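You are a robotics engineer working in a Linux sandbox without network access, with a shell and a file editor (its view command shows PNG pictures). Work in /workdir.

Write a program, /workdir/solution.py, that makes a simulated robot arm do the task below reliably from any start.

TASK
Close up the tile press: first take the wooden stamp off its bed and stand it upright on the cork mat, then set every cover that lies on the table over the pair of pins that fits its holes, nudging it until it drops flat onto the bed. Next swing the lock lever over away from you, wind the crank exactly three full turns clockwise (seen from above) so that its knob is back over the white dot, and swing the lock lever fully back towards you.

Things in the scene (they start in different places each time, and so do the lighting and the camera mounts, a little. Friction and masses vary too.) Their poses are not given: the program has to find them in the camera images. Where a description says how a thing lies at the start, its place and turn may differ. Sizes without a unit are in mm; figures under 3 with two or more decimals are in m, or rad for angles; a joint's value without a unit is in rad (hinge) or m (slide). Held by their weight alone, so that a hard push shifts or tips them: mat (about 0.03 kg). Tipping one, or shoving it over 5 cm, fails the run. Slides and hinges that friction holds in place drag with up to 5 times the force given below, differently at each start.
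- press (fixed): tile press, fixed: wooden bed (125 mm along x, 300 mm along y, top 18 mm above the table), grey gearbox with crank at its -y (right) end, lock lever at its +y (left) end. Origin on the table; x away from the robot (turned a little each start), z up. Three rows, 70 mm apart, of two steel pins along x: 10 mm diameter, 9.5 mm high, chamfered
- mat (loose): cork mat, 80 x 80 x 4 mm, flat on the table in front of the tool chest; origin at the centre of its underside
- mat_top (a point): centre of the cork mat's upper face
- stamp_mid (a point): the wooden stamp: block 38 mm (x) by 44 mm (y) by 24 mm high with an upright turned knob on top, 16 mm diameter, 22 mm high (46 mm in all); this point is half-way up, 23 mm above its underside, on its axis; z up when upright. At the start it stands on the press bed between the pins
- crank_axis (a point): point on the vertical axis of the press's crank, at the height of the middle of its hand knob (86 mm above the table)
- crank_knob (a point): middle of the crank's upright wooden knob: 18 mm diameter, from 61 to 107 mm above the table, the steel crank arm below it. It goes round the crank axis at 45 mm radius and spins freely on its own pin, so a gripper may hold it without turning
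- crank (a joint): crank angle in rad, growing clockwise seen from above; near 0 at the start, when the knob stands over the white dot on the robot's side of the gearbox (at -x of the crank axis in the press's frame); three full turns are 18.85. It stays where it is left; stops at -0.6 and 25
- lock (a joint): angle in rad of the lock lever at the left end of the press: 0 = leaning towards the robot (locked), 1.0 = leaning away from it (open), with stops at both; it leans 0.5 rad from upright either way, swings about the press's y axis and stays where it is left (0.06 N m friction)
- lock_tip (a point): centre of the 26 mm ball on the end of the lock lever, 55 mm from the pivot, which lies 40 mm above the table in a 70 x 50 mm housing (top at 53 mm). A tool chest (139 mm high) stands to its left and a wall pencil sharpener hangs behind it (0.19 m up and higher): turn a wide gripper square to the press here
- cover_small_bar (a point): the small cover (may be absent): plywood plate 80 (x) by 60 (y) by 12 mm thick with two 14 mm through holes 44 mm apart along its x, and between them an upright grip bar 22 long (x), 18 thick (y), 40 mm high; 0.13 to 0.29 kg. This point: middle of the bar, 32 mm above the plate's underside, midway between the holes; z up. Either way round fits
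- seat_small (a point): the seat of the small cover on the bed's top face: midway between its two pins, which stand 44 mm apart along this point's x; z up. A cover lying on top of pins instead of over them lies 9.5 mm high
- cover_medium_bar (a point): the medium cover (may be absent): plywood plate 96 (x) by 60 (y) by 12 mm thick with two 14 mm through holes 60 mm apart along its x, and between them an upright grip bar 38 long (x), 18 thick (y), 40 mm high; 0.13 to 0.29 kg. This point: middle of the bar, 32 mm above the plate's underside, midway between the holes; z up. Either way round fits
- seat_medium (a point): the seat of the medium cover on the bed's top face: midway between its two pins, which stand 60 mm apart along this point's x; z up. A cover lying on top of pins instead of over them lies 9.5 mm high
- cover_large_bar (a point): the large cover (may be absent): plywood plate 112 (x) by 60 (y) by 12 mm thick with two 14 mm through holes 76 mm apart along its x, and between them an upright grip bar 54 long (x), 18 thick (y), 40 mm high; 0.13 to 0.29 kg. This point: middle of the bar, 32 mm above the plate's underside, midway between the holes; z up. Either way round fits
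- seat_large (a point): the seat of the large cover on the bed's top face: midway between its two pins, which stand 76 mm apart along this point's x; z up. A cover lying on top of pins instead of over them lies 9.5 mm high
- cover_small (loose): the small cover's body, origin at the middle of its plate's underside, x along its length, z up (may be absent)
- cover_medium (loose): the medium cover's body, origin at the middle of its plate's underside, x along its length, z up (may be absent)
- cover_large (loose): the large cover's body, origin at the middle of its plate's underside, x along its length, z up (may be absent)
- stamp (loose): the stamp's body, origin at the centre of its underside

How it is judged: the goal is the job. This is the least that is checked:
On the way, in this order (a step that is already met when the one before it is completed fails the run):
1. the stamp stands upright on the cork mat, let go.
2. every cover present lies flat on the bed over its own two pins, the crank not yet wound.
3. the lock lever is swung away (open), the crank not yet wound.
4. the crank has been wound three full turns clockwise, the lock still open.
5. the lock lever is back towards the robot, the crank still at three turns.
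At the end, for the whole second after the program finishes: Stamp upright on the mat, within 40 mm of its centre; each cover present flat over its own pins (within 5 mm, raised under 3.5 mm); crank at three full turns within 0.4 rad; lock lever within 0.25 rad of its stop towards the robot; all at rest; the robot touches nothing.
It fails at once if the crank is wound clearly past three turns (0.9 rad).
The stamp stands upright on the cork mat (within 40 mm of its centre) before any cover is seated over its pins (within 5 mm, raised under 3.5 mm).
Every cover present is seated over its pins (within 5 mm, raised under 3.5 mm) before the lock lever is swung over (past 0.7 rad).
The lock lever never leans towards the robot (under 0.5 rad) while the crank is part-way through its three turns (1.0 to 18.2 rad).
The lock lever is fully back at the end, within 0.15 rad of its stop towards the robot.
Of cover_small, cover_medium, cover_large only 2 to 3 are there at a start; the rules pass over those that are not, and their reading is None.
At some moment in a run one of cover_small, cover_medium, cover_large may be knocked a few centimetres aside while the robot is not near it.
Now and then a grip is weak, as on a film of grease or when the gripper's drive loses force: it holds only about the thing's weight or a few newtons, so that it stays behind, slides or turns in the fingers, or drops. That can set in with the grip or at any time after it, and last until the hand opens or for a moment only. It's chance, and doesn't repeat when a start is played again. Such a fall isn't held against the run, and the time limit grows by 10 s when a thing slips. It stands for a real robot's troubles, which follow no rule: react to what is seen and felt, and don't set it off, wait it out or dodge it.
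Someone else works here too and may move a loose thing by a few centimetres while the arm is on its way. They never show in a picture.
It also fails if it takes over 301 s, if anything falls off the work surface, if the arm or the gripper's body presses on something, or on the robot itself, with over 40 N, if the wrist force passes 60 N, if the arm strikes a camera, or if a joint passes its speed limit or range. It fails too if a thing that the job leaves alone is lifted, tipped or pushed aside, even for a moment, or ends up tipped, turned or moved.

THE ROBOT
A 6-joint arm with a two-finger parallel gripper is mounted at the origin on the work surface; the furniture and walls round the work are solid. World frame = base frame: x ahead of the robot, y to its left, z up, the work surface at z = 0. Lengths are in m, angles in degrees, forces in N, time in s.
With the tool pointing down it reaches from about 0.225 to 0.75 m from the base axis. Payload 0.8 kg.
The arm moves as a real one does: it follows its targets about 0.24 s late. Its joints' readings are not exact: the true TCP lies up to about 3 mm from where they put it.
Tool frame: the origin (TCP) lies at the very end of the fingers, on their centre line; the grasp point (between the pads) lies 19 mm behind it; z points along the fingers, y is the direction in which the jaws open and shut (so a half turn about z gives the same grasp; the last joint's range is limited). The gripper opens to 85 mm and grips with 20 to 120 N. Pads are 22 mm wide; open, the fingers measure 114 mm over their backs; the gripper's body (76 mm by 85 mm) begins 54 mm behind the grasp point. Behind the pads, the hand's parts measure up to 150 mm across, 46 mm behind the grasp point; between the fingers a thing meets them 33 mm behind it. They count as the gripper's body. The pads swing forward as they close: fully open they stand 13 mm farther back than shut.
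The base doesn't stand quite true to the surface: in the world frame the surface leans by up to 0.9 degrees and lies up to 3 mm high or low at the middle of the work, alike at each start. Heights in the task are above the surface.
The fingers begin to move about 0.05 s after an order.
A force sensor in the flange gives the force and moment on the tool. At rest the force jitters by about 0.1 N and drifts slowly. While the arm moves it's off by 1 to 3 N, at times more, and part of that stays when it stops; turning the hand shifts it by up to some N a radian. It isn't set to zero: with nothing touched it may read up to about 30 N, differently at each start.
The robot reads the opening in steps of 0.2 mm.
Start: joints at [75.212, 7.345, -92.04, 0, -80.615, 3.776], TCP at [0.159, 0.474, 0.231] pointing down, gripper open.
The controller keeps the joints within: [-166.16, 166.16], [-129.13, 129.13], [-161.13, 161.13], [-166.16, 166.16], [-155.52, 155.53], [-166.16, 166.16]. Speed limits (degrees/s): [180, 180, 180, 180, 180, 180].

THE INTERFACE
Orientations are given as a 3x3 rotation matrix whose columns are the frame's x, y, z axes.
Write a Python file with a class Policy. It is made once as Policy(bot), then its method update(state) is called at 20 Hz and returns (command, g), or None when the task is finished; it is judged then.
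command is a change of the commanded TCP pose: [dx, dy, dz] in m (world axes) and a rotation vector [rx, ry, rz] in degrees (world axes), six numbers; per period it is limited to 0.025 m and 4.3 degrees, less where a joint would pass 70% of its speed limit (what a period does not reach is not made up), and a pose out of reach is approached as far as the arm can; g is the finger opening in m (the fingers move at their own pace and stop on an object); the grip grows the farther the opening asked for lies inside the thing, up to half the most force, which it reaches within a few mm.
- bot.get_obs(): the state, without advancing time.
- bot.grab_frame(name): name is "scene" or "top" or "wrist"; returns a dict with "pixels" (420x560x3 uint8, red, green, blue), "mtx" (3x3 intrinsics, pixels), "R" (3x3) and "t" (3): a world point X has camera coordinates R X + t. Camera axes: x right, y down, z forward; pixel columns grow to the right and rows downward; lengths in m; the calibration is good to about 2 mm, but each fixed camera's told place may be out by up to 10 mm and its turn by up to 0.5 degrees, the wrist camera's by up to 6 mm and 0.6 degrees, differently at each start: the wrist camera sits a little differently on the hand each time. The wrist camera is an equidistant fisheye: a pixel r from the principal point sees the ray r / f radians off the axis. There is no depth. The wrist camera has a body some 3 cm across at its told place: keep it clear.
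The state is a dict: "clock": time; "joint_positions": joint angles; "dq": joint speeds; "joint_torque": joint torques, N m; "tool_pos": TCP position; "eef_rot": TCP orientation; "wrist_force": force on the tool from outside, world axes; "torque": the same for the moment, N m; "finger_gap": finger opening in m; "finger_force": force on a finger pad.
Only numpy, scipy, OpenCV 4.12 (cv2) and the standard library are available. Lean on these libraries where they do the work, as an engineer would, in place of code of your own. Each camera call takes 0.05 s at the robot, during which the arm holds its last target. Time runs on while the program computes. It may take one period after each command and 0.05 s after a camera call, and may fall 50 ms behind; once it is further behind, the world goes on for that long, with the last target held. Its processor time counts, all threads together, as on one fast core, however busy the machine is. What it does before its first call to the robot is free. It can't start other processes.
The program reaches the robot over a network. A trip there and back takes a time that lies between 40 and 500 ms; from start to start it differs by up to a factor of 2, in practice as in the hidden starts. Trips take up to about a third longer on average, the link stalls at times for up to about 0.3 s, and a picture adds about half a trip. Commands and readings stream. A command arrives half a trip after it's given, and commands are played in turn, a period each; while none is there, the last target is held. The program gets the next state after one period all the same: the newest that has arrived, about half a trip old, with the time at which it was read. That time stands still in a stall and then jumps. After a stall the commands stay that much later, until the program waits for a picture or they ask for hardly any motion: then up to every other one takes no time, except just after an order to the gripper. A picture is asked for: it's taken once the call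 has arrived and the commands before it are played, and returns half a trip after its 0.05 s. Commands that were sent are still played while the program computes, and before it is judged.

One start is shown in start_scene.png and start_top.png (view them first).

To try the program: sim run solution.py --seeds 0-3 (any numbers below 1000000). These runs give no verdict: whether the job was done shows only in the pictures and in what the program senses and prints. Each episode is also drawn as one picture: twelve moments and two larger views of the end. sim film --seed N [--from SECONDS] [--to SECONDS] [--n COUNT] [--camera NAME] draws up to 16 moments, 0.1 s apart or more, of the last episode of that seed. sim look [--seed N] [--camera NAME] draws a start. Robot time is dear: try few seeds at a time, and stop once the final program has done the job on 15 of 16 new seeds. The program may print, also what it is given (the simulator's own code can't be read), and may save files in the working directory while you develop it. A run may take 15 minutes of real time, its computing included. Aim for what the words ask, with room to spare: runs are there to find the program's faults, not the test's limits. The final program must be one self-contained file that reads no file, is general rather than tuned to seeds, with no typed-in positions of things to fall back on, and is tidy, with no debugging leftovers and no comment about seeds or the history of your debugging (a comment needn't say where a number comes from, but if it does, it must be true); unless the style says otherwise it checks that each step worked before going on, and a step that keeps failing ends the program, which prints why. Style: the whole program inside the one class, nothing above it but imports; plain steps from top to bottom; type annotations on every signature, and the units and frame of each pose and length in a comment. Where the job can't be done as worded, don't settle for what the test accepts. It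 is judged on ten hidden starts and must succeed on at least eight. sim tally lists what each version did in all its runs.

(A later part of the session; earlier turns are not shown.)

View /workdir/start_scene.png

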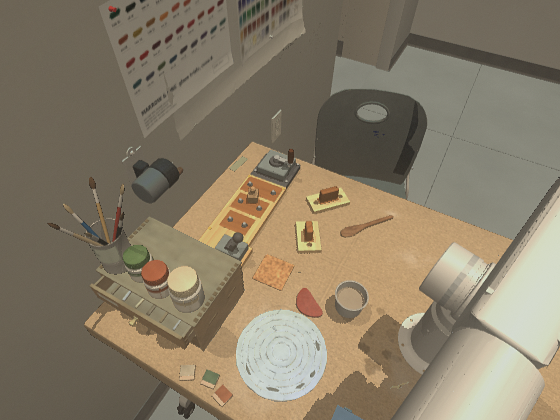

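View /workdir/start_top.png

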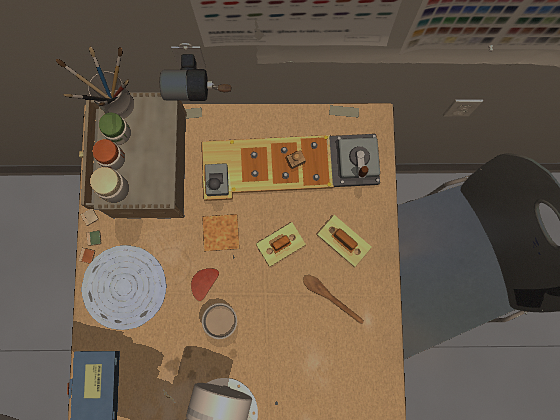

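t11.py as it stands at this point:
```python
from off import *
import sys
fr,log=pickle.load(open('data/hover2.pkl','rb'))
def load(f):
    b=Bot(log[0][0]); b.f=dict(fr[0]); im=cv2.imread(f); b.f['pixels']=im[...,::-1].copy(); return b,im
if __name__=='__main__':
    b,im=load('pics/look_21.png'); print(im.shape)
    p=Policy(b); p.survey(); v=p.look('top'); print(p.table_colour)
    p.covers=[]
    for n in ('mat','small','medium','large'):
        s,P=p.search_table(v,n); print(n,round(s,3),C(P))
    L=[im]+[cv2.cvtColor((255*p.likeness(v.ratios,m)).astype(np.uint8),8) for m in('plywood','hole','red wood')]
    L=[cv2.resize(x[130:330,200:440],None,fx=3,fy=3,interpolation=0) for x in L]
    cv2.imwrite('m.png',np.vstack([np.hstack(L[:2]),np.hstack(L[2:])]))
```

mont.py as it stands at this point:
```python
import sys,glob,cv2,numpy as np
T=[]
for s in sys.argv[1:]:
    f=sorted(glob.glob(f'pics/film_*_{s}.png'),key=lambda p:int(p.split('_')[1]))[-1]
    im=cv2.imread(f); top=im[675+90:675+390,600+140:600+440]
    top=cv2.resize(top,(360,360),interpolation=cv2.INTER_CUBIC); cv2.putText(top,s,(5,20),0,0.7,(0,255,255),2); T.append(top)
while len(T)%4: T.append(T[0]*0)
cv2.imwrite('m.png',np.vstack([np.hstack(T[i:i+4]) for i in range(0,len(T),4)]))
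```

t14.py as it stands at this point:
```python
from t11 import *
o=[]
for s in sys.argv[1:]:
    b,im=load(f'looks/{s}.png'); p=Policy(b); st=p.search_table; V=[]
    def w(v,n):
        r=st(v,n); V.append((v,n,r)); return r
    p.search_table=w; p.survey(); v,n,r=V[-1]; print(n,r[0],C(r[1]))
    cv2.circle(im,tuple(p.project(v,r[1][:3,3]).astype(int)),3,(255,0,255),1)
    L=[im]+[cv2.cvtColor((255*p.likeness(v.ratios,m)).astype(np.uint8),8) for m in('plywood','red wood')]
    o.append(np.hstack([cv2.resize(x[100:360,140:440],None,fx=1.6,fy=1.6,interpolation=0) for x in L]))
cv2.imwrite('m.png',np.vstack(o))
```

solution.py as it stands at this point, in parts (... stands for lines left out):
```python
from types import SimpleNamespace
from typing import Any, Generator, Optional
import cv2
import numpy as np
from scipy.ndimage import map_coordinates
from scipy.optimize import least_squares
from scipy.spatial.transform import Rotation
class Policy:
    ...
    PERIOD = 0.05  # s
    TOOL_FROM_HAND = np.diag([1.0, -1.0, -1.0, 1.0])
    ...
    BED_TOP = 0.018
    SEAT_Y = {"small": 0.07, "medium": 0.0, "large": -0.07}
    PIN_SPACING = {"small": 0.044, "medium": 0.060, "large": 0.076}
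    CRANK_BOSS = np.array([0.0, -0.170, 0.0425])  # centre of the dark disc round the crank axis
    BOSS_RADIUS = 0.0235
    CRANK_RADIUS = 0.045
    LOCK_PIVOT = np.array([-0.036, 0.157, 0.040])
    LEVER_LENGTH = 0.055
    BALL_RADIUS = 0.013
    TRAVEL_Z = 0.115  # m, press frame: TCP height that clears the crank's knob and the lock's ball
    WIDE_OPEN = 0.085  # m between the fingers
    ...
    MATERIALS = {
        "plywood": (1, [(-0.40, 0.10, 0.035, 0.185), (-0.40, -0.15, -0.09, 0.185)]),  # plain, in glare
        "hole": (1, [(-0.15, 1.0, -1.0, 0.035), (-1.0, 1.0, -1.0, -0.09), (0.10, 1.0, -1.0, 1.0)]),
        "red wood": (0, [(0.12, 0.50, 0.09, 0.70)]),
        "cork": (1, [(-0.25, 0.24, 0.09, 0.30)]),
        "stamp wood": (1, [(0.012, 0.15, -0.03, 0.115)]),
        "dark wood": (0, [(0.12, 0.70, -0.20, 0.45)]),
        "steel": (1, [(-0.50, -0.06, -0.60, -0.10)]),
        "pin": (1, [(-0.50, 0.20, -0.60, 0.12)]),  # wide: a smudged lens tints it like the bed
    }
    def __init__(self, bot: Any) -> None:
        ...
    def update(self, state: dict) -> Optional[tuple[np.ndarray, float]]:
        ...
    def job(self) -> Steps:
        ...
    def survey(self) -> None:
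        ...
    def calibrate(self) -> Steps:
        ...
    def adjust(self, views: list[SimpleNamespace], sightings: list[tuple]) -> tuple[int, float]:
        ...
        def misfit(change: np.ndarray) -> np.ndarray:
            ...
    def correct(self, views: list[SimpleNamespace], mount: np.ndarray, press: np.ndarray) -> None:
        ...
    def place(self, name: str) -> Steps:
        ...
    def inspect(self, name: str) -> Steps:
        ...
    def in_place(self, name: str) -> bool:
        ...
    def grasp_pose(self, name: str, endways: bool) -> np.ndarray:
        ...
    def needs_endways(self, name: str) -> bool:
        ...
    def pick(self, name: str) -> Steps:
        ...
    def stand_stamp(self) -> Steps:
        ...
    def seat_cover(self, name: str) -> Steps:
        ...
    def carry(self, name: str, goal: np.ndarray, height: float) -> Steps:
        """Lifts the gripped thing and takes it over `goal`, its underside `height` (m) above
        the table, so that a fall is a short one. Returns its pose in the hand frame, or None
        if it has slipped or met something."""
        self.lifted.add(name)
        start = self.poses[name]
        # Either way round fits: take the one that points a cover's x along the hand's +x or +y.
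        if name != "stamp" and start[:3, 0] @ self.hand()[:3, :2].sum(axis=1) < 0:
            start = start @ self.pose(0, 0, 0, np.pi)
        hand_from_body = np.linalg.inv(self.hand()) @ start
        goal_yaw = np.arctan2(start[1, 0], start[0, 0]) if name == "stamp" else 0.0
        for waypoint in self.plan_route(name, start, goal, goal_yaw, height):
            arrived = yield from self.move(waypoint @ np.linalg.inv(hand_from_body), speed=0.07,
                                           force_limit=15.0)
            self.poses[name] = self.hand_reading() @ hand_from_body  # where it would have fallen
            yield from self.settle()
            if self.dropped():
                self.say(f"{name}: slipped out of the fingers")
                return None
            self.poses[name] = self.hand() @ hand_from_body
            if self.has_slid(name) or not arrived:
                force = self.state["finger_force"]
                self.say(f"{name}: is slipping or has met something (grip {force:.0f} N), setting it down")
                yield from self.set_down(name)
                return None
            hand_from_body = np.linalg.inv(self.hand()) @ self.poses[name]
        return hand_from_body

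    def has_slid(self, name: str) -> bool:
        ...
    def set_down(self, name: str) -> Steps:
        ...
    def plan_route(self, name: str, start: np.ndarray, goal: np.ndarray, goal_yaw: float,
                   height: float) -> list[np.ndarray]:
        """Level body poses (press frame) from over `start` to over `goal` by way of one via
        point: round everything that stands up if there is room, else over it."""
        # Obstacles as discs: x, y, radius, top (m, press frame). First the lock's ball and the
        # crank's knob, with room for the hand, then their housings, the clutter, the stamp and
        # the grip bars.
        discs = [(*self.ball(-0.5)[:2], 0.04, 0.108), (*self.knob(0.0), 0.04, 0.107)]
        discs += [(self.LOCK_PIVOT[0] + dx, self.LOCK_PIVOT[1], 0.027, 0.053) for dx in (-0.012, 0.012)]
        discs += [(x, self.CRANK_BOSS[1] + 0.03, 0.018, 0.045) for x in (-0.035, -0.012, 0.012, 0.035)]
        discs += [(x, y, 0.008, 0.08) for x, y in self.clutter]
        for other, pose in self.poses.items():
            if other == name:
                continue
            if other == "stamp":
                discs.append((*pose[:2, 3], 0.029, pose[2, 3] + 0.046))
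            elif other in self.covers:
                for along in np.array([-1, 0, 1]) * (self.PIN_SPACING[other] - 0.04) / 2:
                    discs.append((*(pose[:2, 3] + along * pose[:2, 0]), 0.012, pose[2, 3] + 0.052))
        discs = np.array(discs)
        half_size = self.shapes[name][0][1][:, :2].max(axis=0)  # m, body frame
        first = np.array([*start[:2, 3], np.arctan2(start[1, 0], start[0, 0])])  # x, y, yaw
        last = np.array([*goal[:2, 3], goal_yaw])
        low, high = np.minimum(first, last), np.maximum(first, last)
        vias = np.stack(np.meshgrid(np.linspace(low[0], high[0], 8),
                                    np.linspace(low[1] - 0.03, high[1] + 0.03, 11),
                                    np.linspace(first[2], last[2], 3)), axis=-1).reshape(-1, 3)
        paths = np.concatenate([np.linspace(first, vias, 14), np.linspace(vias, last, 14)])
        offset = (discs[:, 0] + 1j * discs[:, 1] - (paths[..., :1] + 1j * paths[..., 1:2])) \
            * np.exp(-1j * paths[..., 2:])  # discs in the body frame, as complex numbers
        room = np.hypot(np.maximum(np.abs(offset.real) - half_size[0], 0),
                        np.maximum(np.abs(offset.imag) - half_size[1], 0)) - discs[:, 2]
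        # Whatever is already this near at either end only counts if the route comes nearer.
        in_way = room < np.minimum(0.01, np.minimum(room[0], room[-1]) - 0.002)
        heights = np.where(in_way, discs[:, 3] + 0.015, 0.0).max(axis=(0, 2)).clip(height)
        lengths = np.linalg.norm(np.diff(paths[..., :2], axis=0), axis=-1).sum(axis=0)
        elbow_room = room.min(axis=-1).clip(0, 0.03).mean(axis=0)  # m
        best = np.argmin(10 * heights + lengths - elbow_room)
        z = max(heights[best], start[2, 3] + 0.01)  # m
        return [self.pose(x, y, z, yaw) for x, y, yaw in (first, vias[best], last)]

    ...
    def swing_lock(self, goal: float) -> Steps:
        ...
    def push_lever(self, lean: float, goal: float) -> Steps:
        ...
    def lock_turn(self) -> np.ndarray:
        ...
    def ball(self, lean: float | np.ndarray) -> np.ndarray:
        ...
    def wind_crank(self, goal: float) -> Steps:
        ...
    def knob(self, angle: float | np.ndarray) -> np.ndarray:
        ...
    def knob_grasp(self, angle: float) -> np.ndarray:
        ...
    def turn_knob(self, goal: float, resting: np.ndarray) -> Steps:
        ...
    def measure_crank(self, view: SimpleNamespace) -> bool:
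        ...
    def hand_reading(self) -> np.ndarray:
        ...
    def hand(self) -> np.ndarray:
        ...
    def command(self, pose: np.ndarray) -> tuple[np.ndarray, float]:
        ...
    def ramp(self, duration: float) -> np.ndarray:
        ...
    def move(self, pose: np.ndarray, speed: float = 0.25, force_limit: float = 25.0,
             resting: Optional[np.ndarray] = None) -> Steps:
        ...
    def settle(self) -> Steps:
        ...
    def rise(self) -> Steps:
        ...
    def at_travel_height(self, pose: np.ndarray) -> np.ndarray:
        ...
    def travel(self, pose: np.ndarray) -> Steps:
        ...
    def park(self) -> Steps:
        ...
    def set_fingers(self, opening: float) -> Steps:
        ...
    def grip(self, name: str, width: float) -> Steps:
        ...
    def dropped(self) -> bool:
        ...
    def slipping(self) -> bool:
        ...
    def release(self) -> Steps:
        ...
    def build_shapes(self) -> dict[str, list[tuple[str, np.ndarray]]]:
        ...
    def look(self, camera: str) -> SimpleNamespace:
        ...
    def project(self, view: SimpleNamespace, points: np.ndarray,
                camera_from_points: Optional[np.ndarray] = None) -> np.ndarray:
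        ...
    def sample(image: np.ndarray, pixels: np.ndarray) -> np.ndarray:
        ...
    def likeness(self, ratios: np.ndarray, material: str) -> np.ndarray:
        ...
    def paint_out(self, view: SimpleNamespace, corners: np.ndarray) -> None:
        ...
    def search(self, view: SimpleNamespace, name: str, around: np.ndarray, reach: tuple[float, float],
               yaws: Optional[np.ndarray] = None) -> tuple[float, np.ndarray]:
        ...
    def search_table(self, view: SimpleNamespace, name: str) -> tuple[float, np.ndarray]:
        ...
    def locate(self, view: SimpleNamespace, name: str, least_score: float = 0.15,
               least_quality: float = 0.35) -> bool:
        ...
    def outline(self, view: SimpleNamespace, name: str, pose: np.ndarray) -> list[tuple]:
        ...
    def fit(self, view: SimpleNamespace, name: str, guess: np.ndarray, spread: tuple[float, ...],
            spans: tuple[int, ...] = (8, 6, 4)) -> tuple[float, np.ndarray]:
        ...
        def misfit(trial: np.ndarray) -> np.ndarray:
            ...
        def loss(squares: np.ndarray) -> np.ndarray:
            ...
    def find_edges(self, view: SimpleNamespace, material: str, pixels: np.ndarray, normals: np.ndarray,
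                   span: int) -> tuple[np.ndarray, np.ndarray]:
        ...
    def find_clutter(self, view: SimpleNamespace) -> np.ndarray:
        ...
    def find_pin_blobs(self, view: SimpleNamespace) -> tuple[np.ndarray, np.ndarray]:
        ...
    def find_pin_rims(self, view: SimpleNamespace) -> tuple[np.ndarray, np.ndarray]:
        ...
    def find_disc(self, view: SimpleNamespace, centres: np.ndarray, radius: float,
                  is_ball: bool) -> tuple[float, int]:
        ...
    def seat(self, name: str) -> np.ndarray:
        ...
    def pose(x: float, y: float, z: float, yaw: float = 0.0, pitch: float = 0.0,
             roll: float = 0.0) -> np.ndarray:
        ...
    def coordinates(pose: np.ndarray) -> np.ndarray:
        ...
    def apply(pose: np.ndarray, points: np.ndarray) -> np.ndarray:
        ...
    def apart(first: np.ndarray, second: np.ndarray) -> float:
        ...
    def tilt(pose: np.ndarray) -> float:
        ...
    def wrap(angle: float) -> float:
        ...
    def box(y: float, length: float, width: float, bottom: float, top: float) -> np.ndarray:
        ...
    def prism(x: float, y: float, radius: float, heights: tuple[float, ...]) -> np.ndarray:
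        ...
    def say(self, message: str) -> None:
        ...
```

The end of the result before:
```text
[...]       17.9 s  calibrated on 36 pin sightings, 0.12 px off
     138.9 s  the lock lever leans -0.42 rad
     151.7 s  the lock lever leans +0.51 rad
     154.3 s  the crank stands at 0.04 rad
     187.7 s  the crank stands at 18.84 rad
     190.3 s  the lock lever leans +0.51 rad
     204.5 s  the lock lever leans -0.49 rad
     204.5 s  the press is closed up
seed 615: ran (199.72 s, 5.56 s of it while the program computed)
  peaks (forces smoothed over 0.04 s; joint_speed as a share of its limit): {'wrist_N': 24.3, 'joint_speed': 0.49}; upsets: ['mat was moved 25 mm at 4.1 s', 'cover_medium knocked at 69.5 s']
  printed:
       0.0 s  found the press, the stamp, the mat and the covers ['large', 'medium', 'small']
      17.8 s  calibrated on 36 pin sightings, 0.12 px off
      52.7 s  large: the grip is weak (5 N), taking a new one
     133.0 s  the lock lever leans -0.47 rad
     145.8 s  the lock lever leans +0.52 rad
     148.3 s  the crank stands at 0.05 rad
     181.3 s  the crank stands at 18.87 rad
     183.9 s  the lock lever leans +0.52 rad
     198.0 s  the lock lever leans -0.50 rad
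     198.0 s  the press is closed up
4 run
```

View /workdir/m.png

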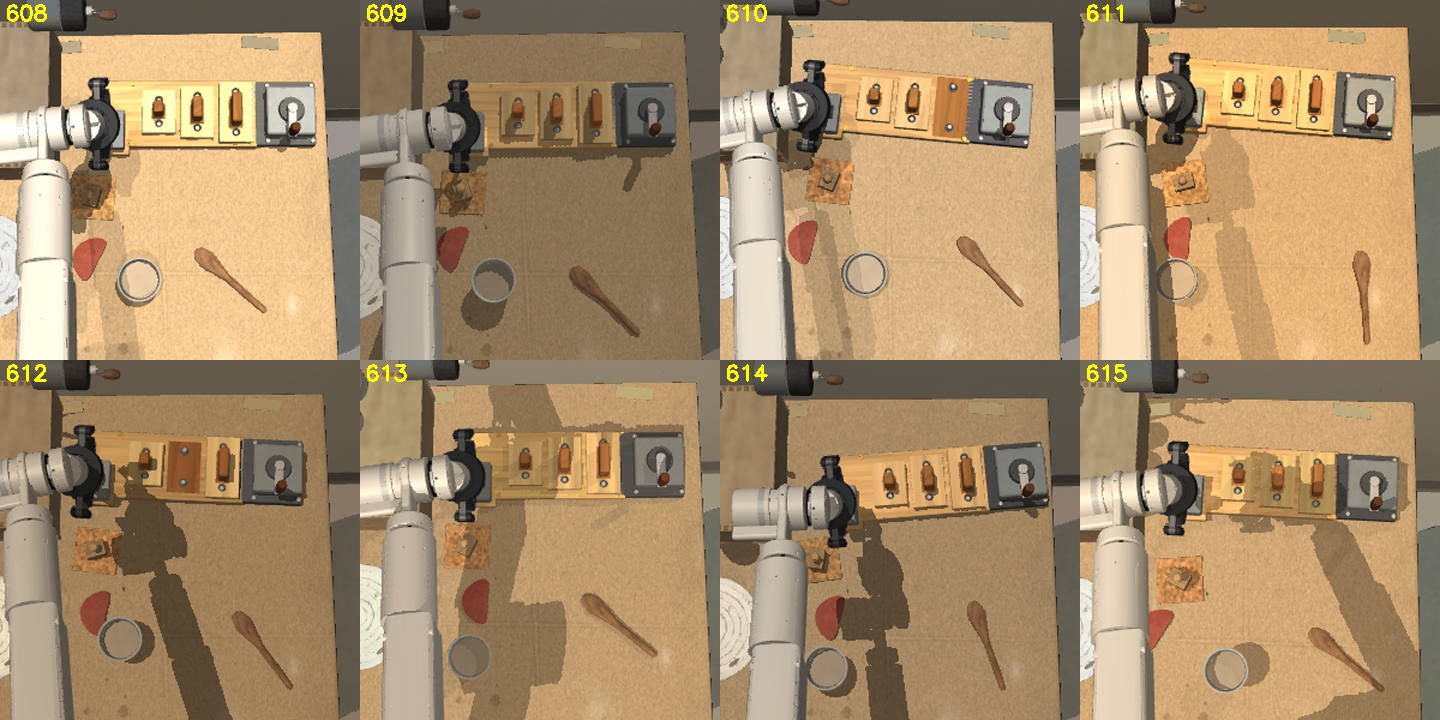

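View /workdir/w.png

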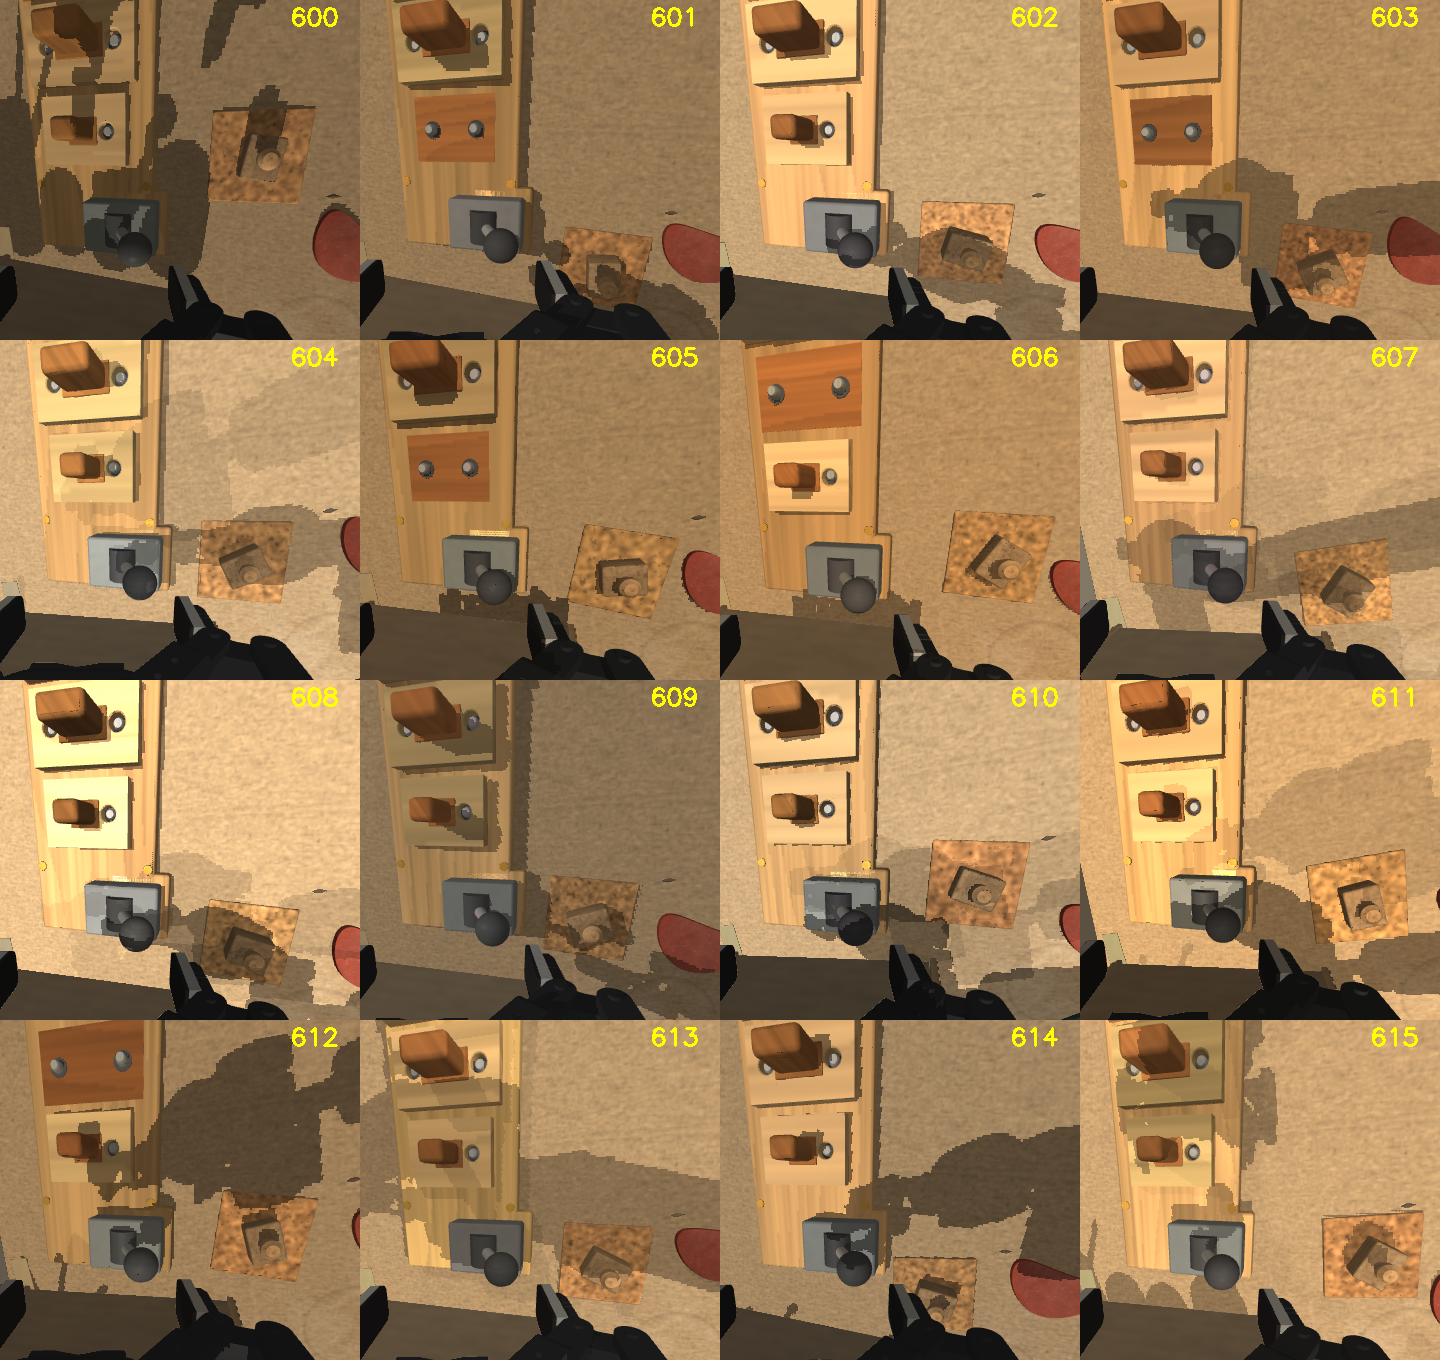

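```bash
cd /workdir && sim film --seed 608 --from 74 --to 96.5 --n 16 --camera wrist; sim tally | tail -25; md5sum solution.py; grep -h upsets log6*.txt | grep -c knocked; grep -h upsets log6*.txt | grep -c "mat was"; cp $(ls -t pics/part_*608.png | head -1) m.png
```

View /workdir/m.png

```text
picture: /workdir/pics/part_7_608.png
versions 1-6: 8 runs
version 7, dev.py: 4 runs, on seeds 20-23; peak wrist force 29 N, highest fall 10 mm, largest shift of a thing to be left alone 0 mm
version 8, dev.py: 1 runs, on seeds 20; peak wrist force 39 N, highest fall 33 mm, largest shift of a thing to be left alone 0 mm
version 9, dev.py: 1 runs, on seeds 12; peak wrist force 27 N, highest fall 0 mm, largest shift of a thing to be left alone 0 mm
version 10, dev.py: 4 runs, on seeds 30-33; peak wrist force 33 N, highest fall 0 mm, largest shift of a thing to be left alone 0 mm
version 11, solution.py: 4 runs, on seeds 100-103; peak wrist force 29 N, highest fall 0 mm, largest shift of a thing to be left alone 0 mm
version 12, dev.py: 1 runs, on seeds 102; peak wrist force 19 N, highest fall 0 mm, largest shift of a thing to be left alone 0 mm
version 13, dev.py: 1 runs, on seeds 103; peak wrist force 14 N, highest fall 0 mm, largest shift of a thing to be left alone 0 mm
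version 14, solution.py: 4 runs, on seeds 200-203; peak wrist force 25 N, highest fall 0 mm, largest shift of a thing to be left alone 0 mm
version 15, solution.py: 4 runs, on seeds 300-303; peak wrist force 26 N, highest fall 0 mm, largest shift of a thing to be left alone 0 mm
version 16, dev.py: 2 runs, on seeds 301-302; peak wrist force 20 N, highest fall 0 mm, largest shift of a thing to be left alone 0 mm
version 17, solution.py: 16 runs, on seeds 400-415; peak wrist force 26 N, highest fall 3 mm, largest shift of a thing to be left alone 3 mm
version 18, solution.py as it stands: 17 runs, on seeds 414,600-615; peak wrist force 26 N, highest fall 1 mm, largest shift of a thing to be left alone 0 mm
296bf15b74b15cf35fed32fb2cef8827  solution.py
9
6
```

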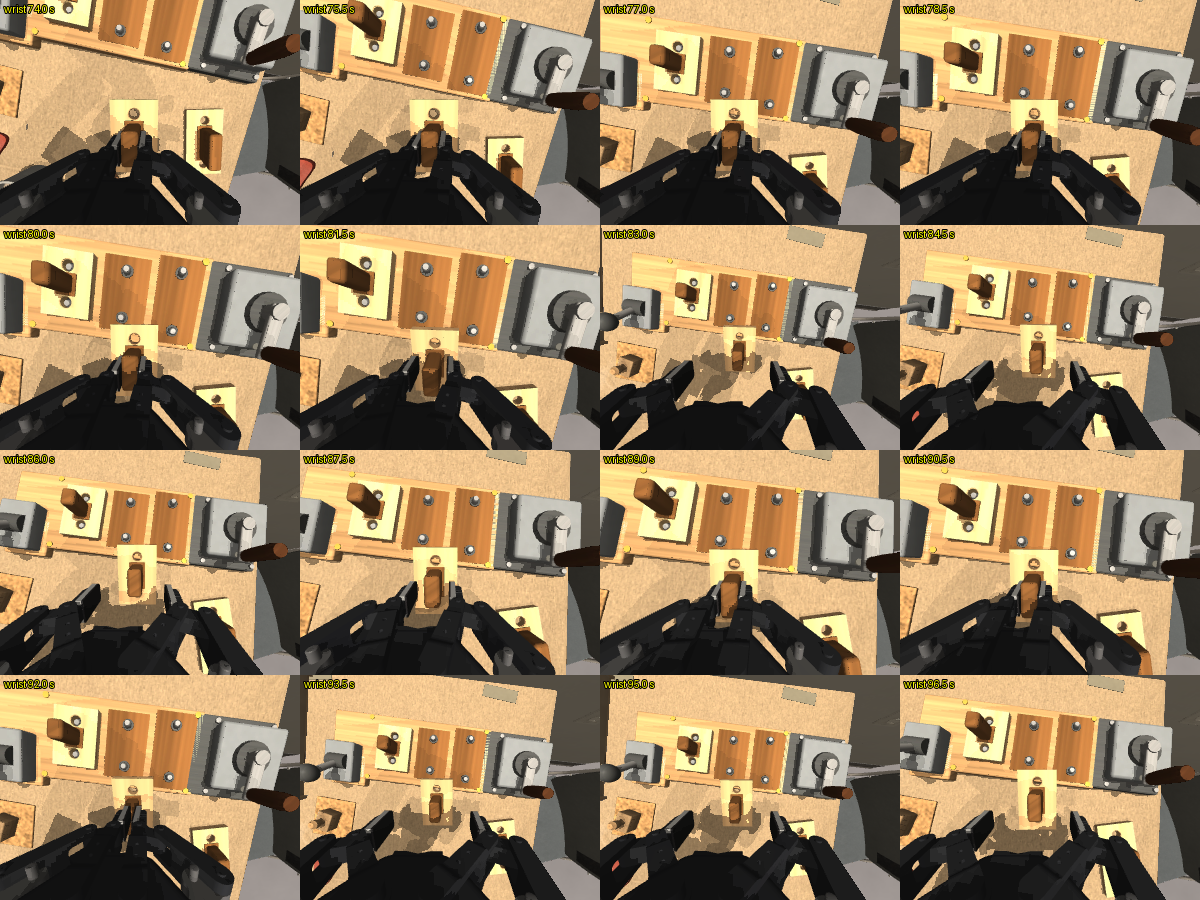

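```bash
cd /workdir && cat > t16.py <<'E'
import glob,cv2,numpy as np
T=[]
for s in range(400,416):
    e=cv2.imread(sorted(glob.glob(f'pics/film_*_{s}.png'),key=lambda p:int(p.split('_')[1]))[0])[675:,600:]
    e=cv2.resize(e,(560,420),interpolation=cv2.INTER_AREA); a=cv2.imread(f'looks/{s}.png')
    def g(x):
        l=np.log(cv2.GaussianBlur(x.astype(np.float32),(0,0),.8)+1); r=l[...,2]-l[...,0]; return np.clip(128+250*(r-np.median(r[250:330,280:380])),0,255).astype(np.uint8)
    o=np.dstack([g(a),g(a),g(e)])[170:390,170:410]; o=cv2.resize(o,None,fx=1.6,fy=1.6); cv2.putText(o,str(s),(5,20),0,.7,(0,255,255),2); T.append(o)
cv2.imwrite('m.png',np.vstack([np.hstack(T[i:i+4]) for i in range(0,16,4)]))
E
python3 t16.py
```

View /workdir/m.png

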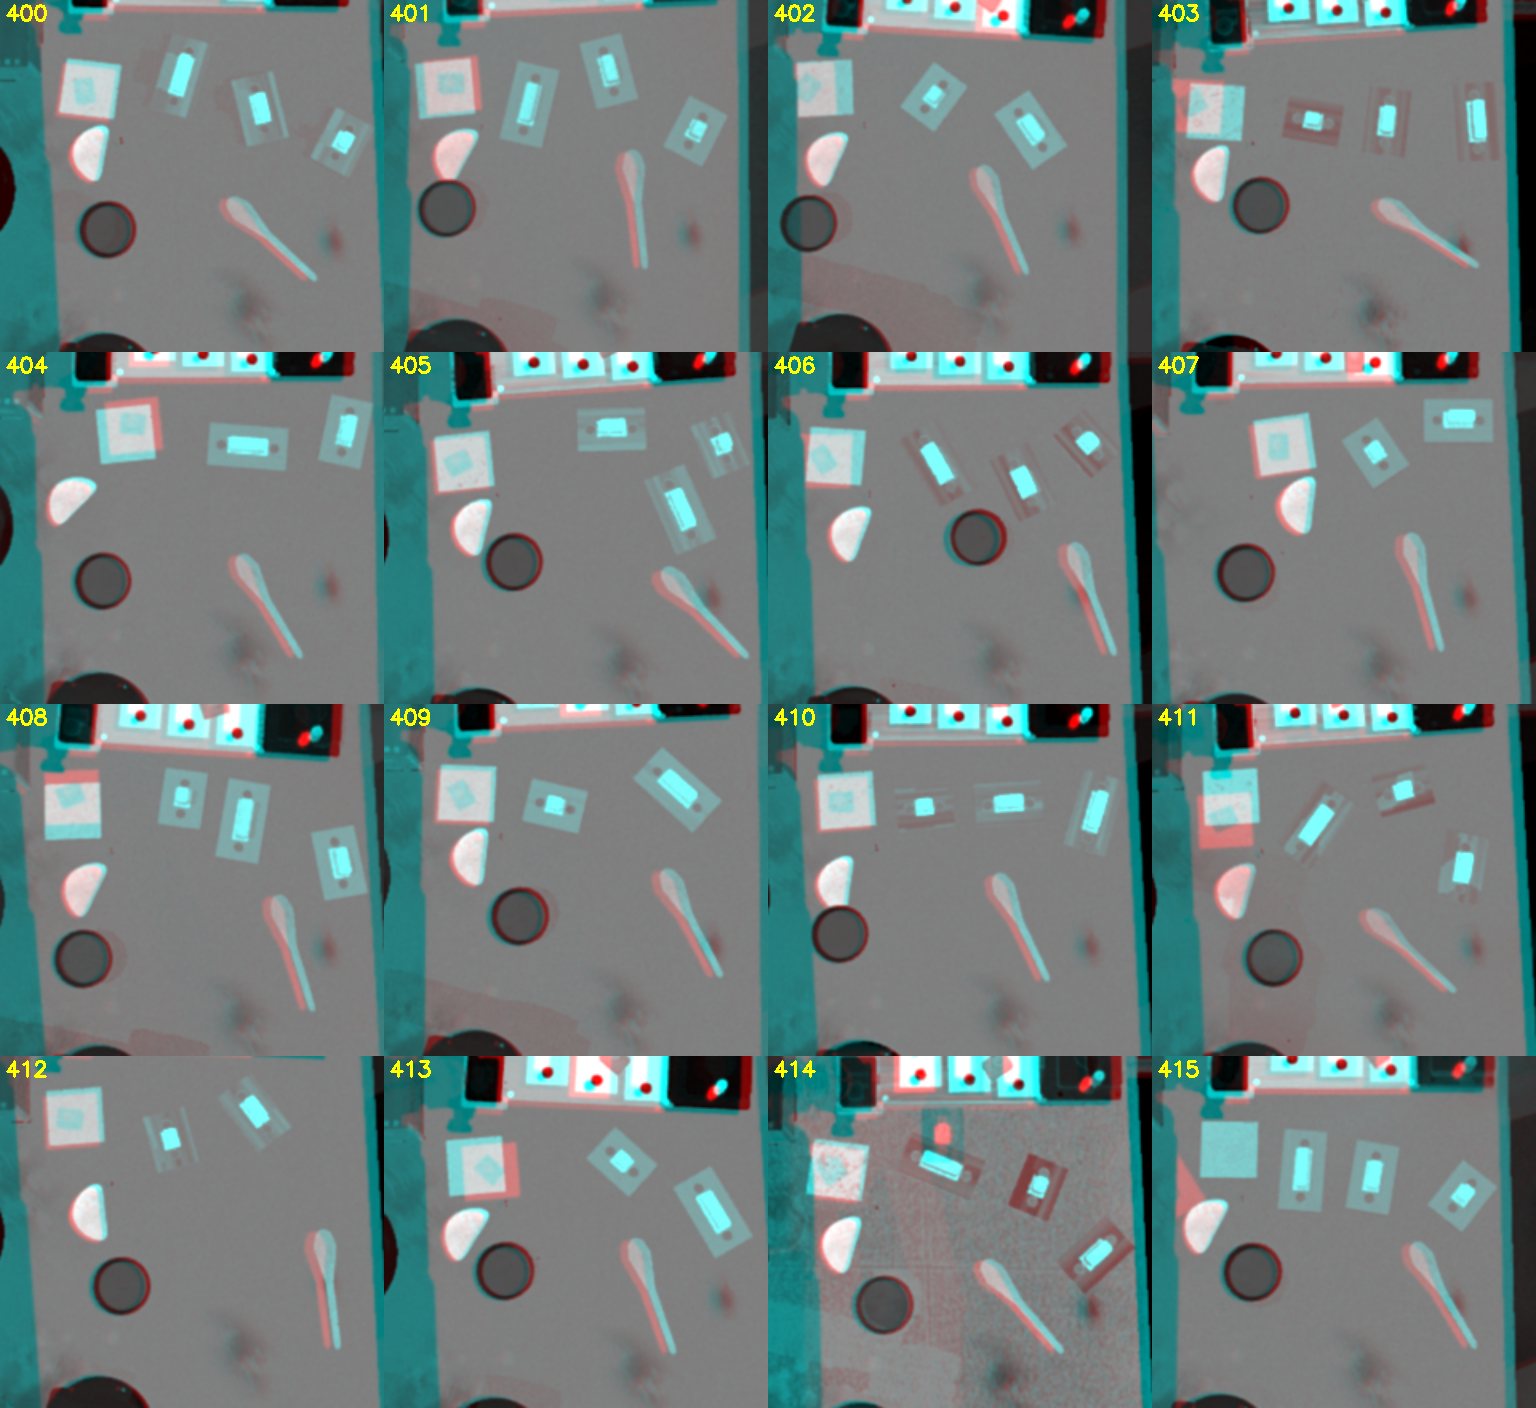

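```bash
cd /workdir && sim film --seed 415 --from 23.8 --to 25.3 --n 12 --camera scene; cp $(ls -t pics/part_*415.png | head -1) m.png; sim film --seed 415 --from 23 --to 45 --n 12 --camera wrist; cp $(ls -t pics/part_*415.png | head -1) w.png
```

View /workdir/m.png

View /workdir/w.png

```text
picture: /workdir/pics/part_8_415.png
picture: /workdir/pics/part_9_415.png
```

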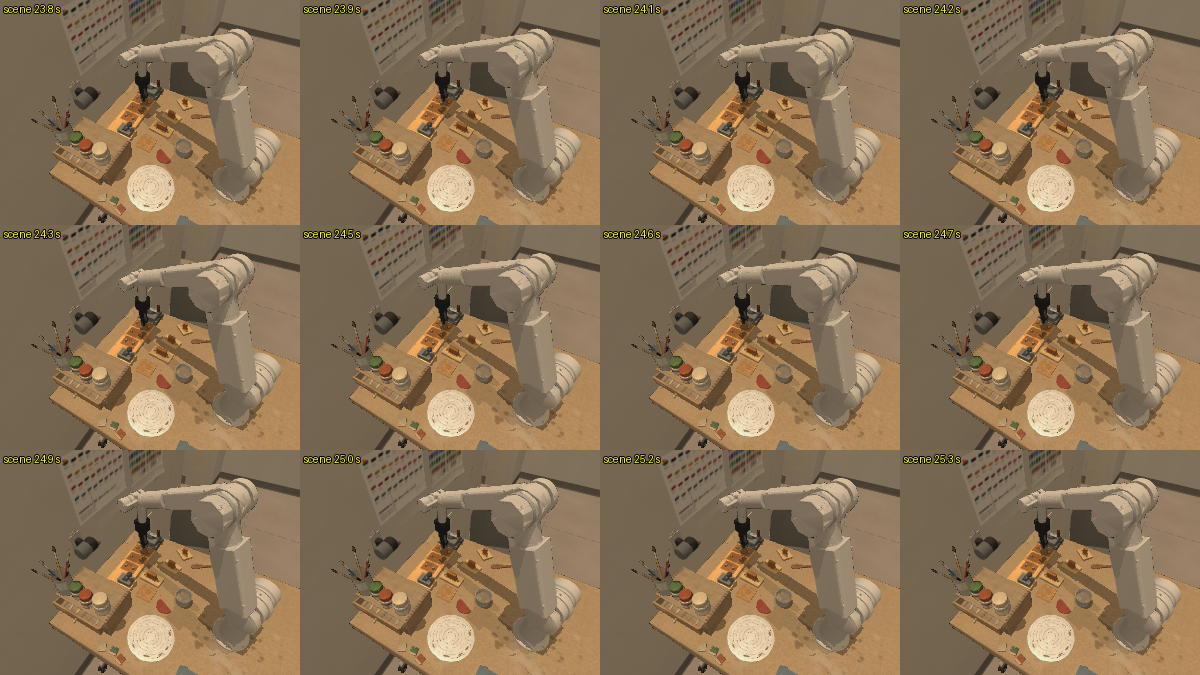

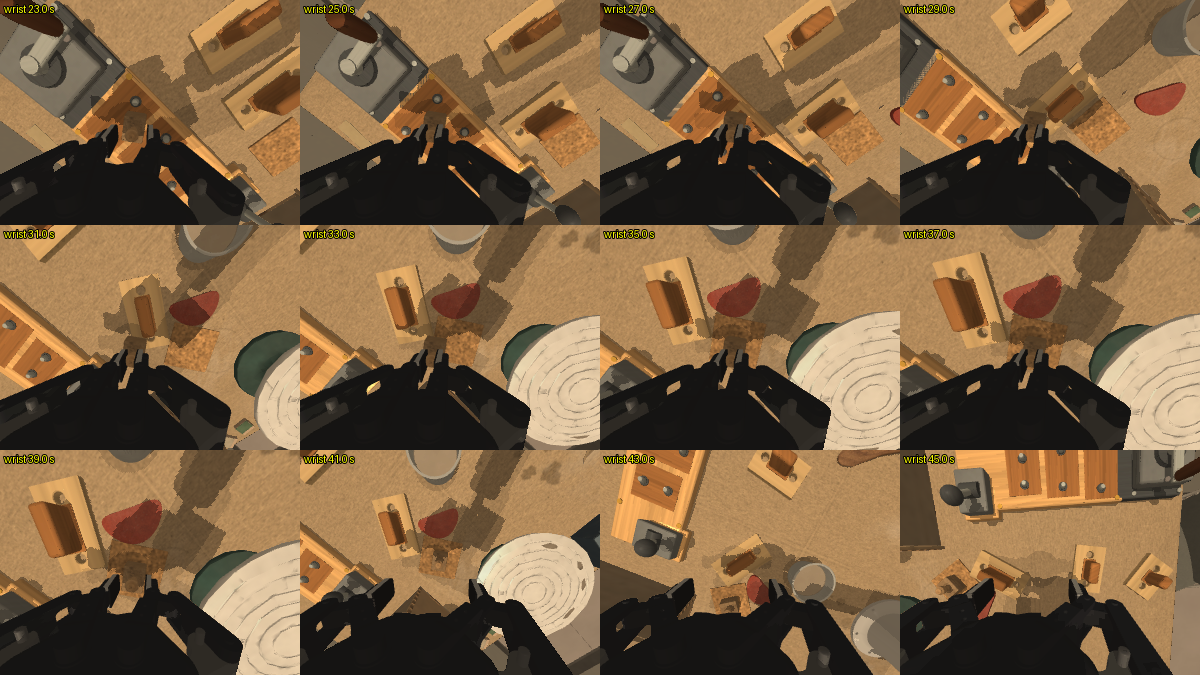

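```bash
cd /workdir && cp solution.py final_b.py && python3 - <<'E'
s=open('solution.py').read()
old=s[s.index('        for other, pose in self.poses.items():\n            if other == name:'):s.index('        discs = np.array(discs)')]
new='''        loose = []  # indices of the discs that may yet be knocked aside
        for other, pose in self.poses.items():
            if other == name:
                continue
            if other == "stamp":
                loose.append(len(discs))
                discs.append((*pose[:2, 3], 0.029, pose[2, 3] + 0.046))
            elif other in self.covers:
                for along in np.array([-1, 0, 1]) * (self.PIN_SPACING[other] - 0.04) / 2:
                    if not self.in_place(other):
                        loose.append(len(discs))
                    discs.append((*(pose[:2, 3] + along * pose[:2, 0]), 0.012, pose[2, 3] + 0.052))
'''
s=s.replace(old,new)
s=s.replace('''        z = max(heights[best], start[2, 3] + 0.01)  # m
''','''        # A loose thing near the route may have been knocked into it unseen, so stay above it.
        tops = [discs[i, 3] for i in loose if room[:, best, i].min() < 0.07]  # m, press frame
        z = max(heights[best], max([start[2, 3], *tops]) + 0.01)  # m, press frame
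''')
s=s.replace('''        """Lifts the gripped thing and takes it over `goal`, its underside `height` (m) above
        the table, so that a fall is a short one. Returns its pose in the hand frame, or None
        if it has slipped or met something."""''','''        """Lifts the gripped thing and takes it over `goal`, its underside only `height` (m) above
        the table where that is safe, so that a fall is a short one. Returns its pose in the hand
        frame, or None if it has slipped or met something."""''')
open('solution.py','w').write(s)
E
diff final_b.py solution.py
cat > t17.py <<'E'
from t11 import *
import final_b, collections
from multiprocessing import Pool
cv2.setNumThreads(1)
def one(f):
    R=[]
    for K in (final_b.Policy,Policy):
        b,im=load(f); p=K(b); p.say=lambda m:0; p.survey(); o=[]
        for n in ['stamp']+p.covers:
            P=p.poses[n]
            if n!='stamp' and P[0,0]<0: P=P@p.pose(0,0,0,np.pi)
            G=p.poses['mat'] if n=='stamp' else p.seat(n)
            r=p.plan_route(n,P,G,p.coordinates(P)[3] if n=='stamp' else 0,.042 if n=='stamp' else .046)
            p.poses[n]=G@p.pose(0,0,.004*(n=='stamp')); p.felt_down.add(n); o.append((n=='stamp',round(r[0][2,3]*1000)))
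        R.append(o)
    return [(a[0],a[1],b[1]) for a,b in zip(*R)]
with Pool(4) as P: print(sorted(collections.Counter(sum(P.map(one,sorted(glob.glob('looks/*'))[:48]),[])).items()))
E
python3 t17.py
cat > matchk.py <<'E'
import glob,cv2,sys,os,subprocess,shutil,numpy as np
T=[]
for s in sys.argv[1:]:
    f=cv2.imread(sorted(glob.glob(f'pics/film_*_{s}.png'),key=lambda p:int(p.split('_')[1]))[-1])
    a=f[:225,:300]; e=f[450:675,900:1200]
    o=cv2.resize(np.hstack([a[105:185,115:205],e[105:185,115:205]]),None,fx=2.1,fy=2.1,interpolation=cv2.INTER_CUBIC)
    for k in (0,1):
        for x in range(0,189,21): o[::4,k*189+x]=(255,255,255)
    cv2.putText(o,s,(5,18),0,.6,(0,255,255),2); T.append(o)
while len(T)%4: T.append(T[0]*0)
cv2.imwrite('w.png',np.vstack([np.hstack(T[i:i+4]) for i in range(0,len(T),4)]))
E
python3 matchk.py 415 406 $(seq 600 615)
```

View /workdir/w.png

```text
328,330c328,330
<         """Lifts the gripped thing and takes it over `goal`, its underside `height` (m) above
<         the table, so that a fall is a short one. Returns its pose in the hand frame, or None
<         if it has slipped or met something."""
---
>         """Lifts the gripped thing and takes it over `goal`, its underside only `height` (m) above
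>         the table where that is safe, so that a fall is a short one. Returns its pose in the hand
>         frame, or None if it has slipped or met something."""
383a384
>         loose = []  # indices of the discs that may yet be knocked aside
387a389
>                 loose.append(len(discs))
390a393,394
>                     if not self.in_place(other):
>                         loose.append(len(discs))
411c415,417
<         z = max(heights[best], start[2, 3] + 0.01)  # m
---
>         # A loose thing near the route may have been knocked into it unseen, so stay above it.
>         tops = [discs[i, 3] for i in loose if room[:, best, i].min() < 0.07]  # m, press frame
>         z = max(heights[best], max([start[2, 3], *tops]) + 0.01)  # m, press frame
[((False, 46, 46), 58), ((False, 46, 60), 19), ((False, 46, 62), 38), ((False, 65, 65), 2), ((False, 67, 67), 1), ((False, 85, 85), 1), ((False, 122, 122), 1), ((True, 42, 42), 16), ((True, 42, 62), 31), ((True, 67, 67), 1)]
```

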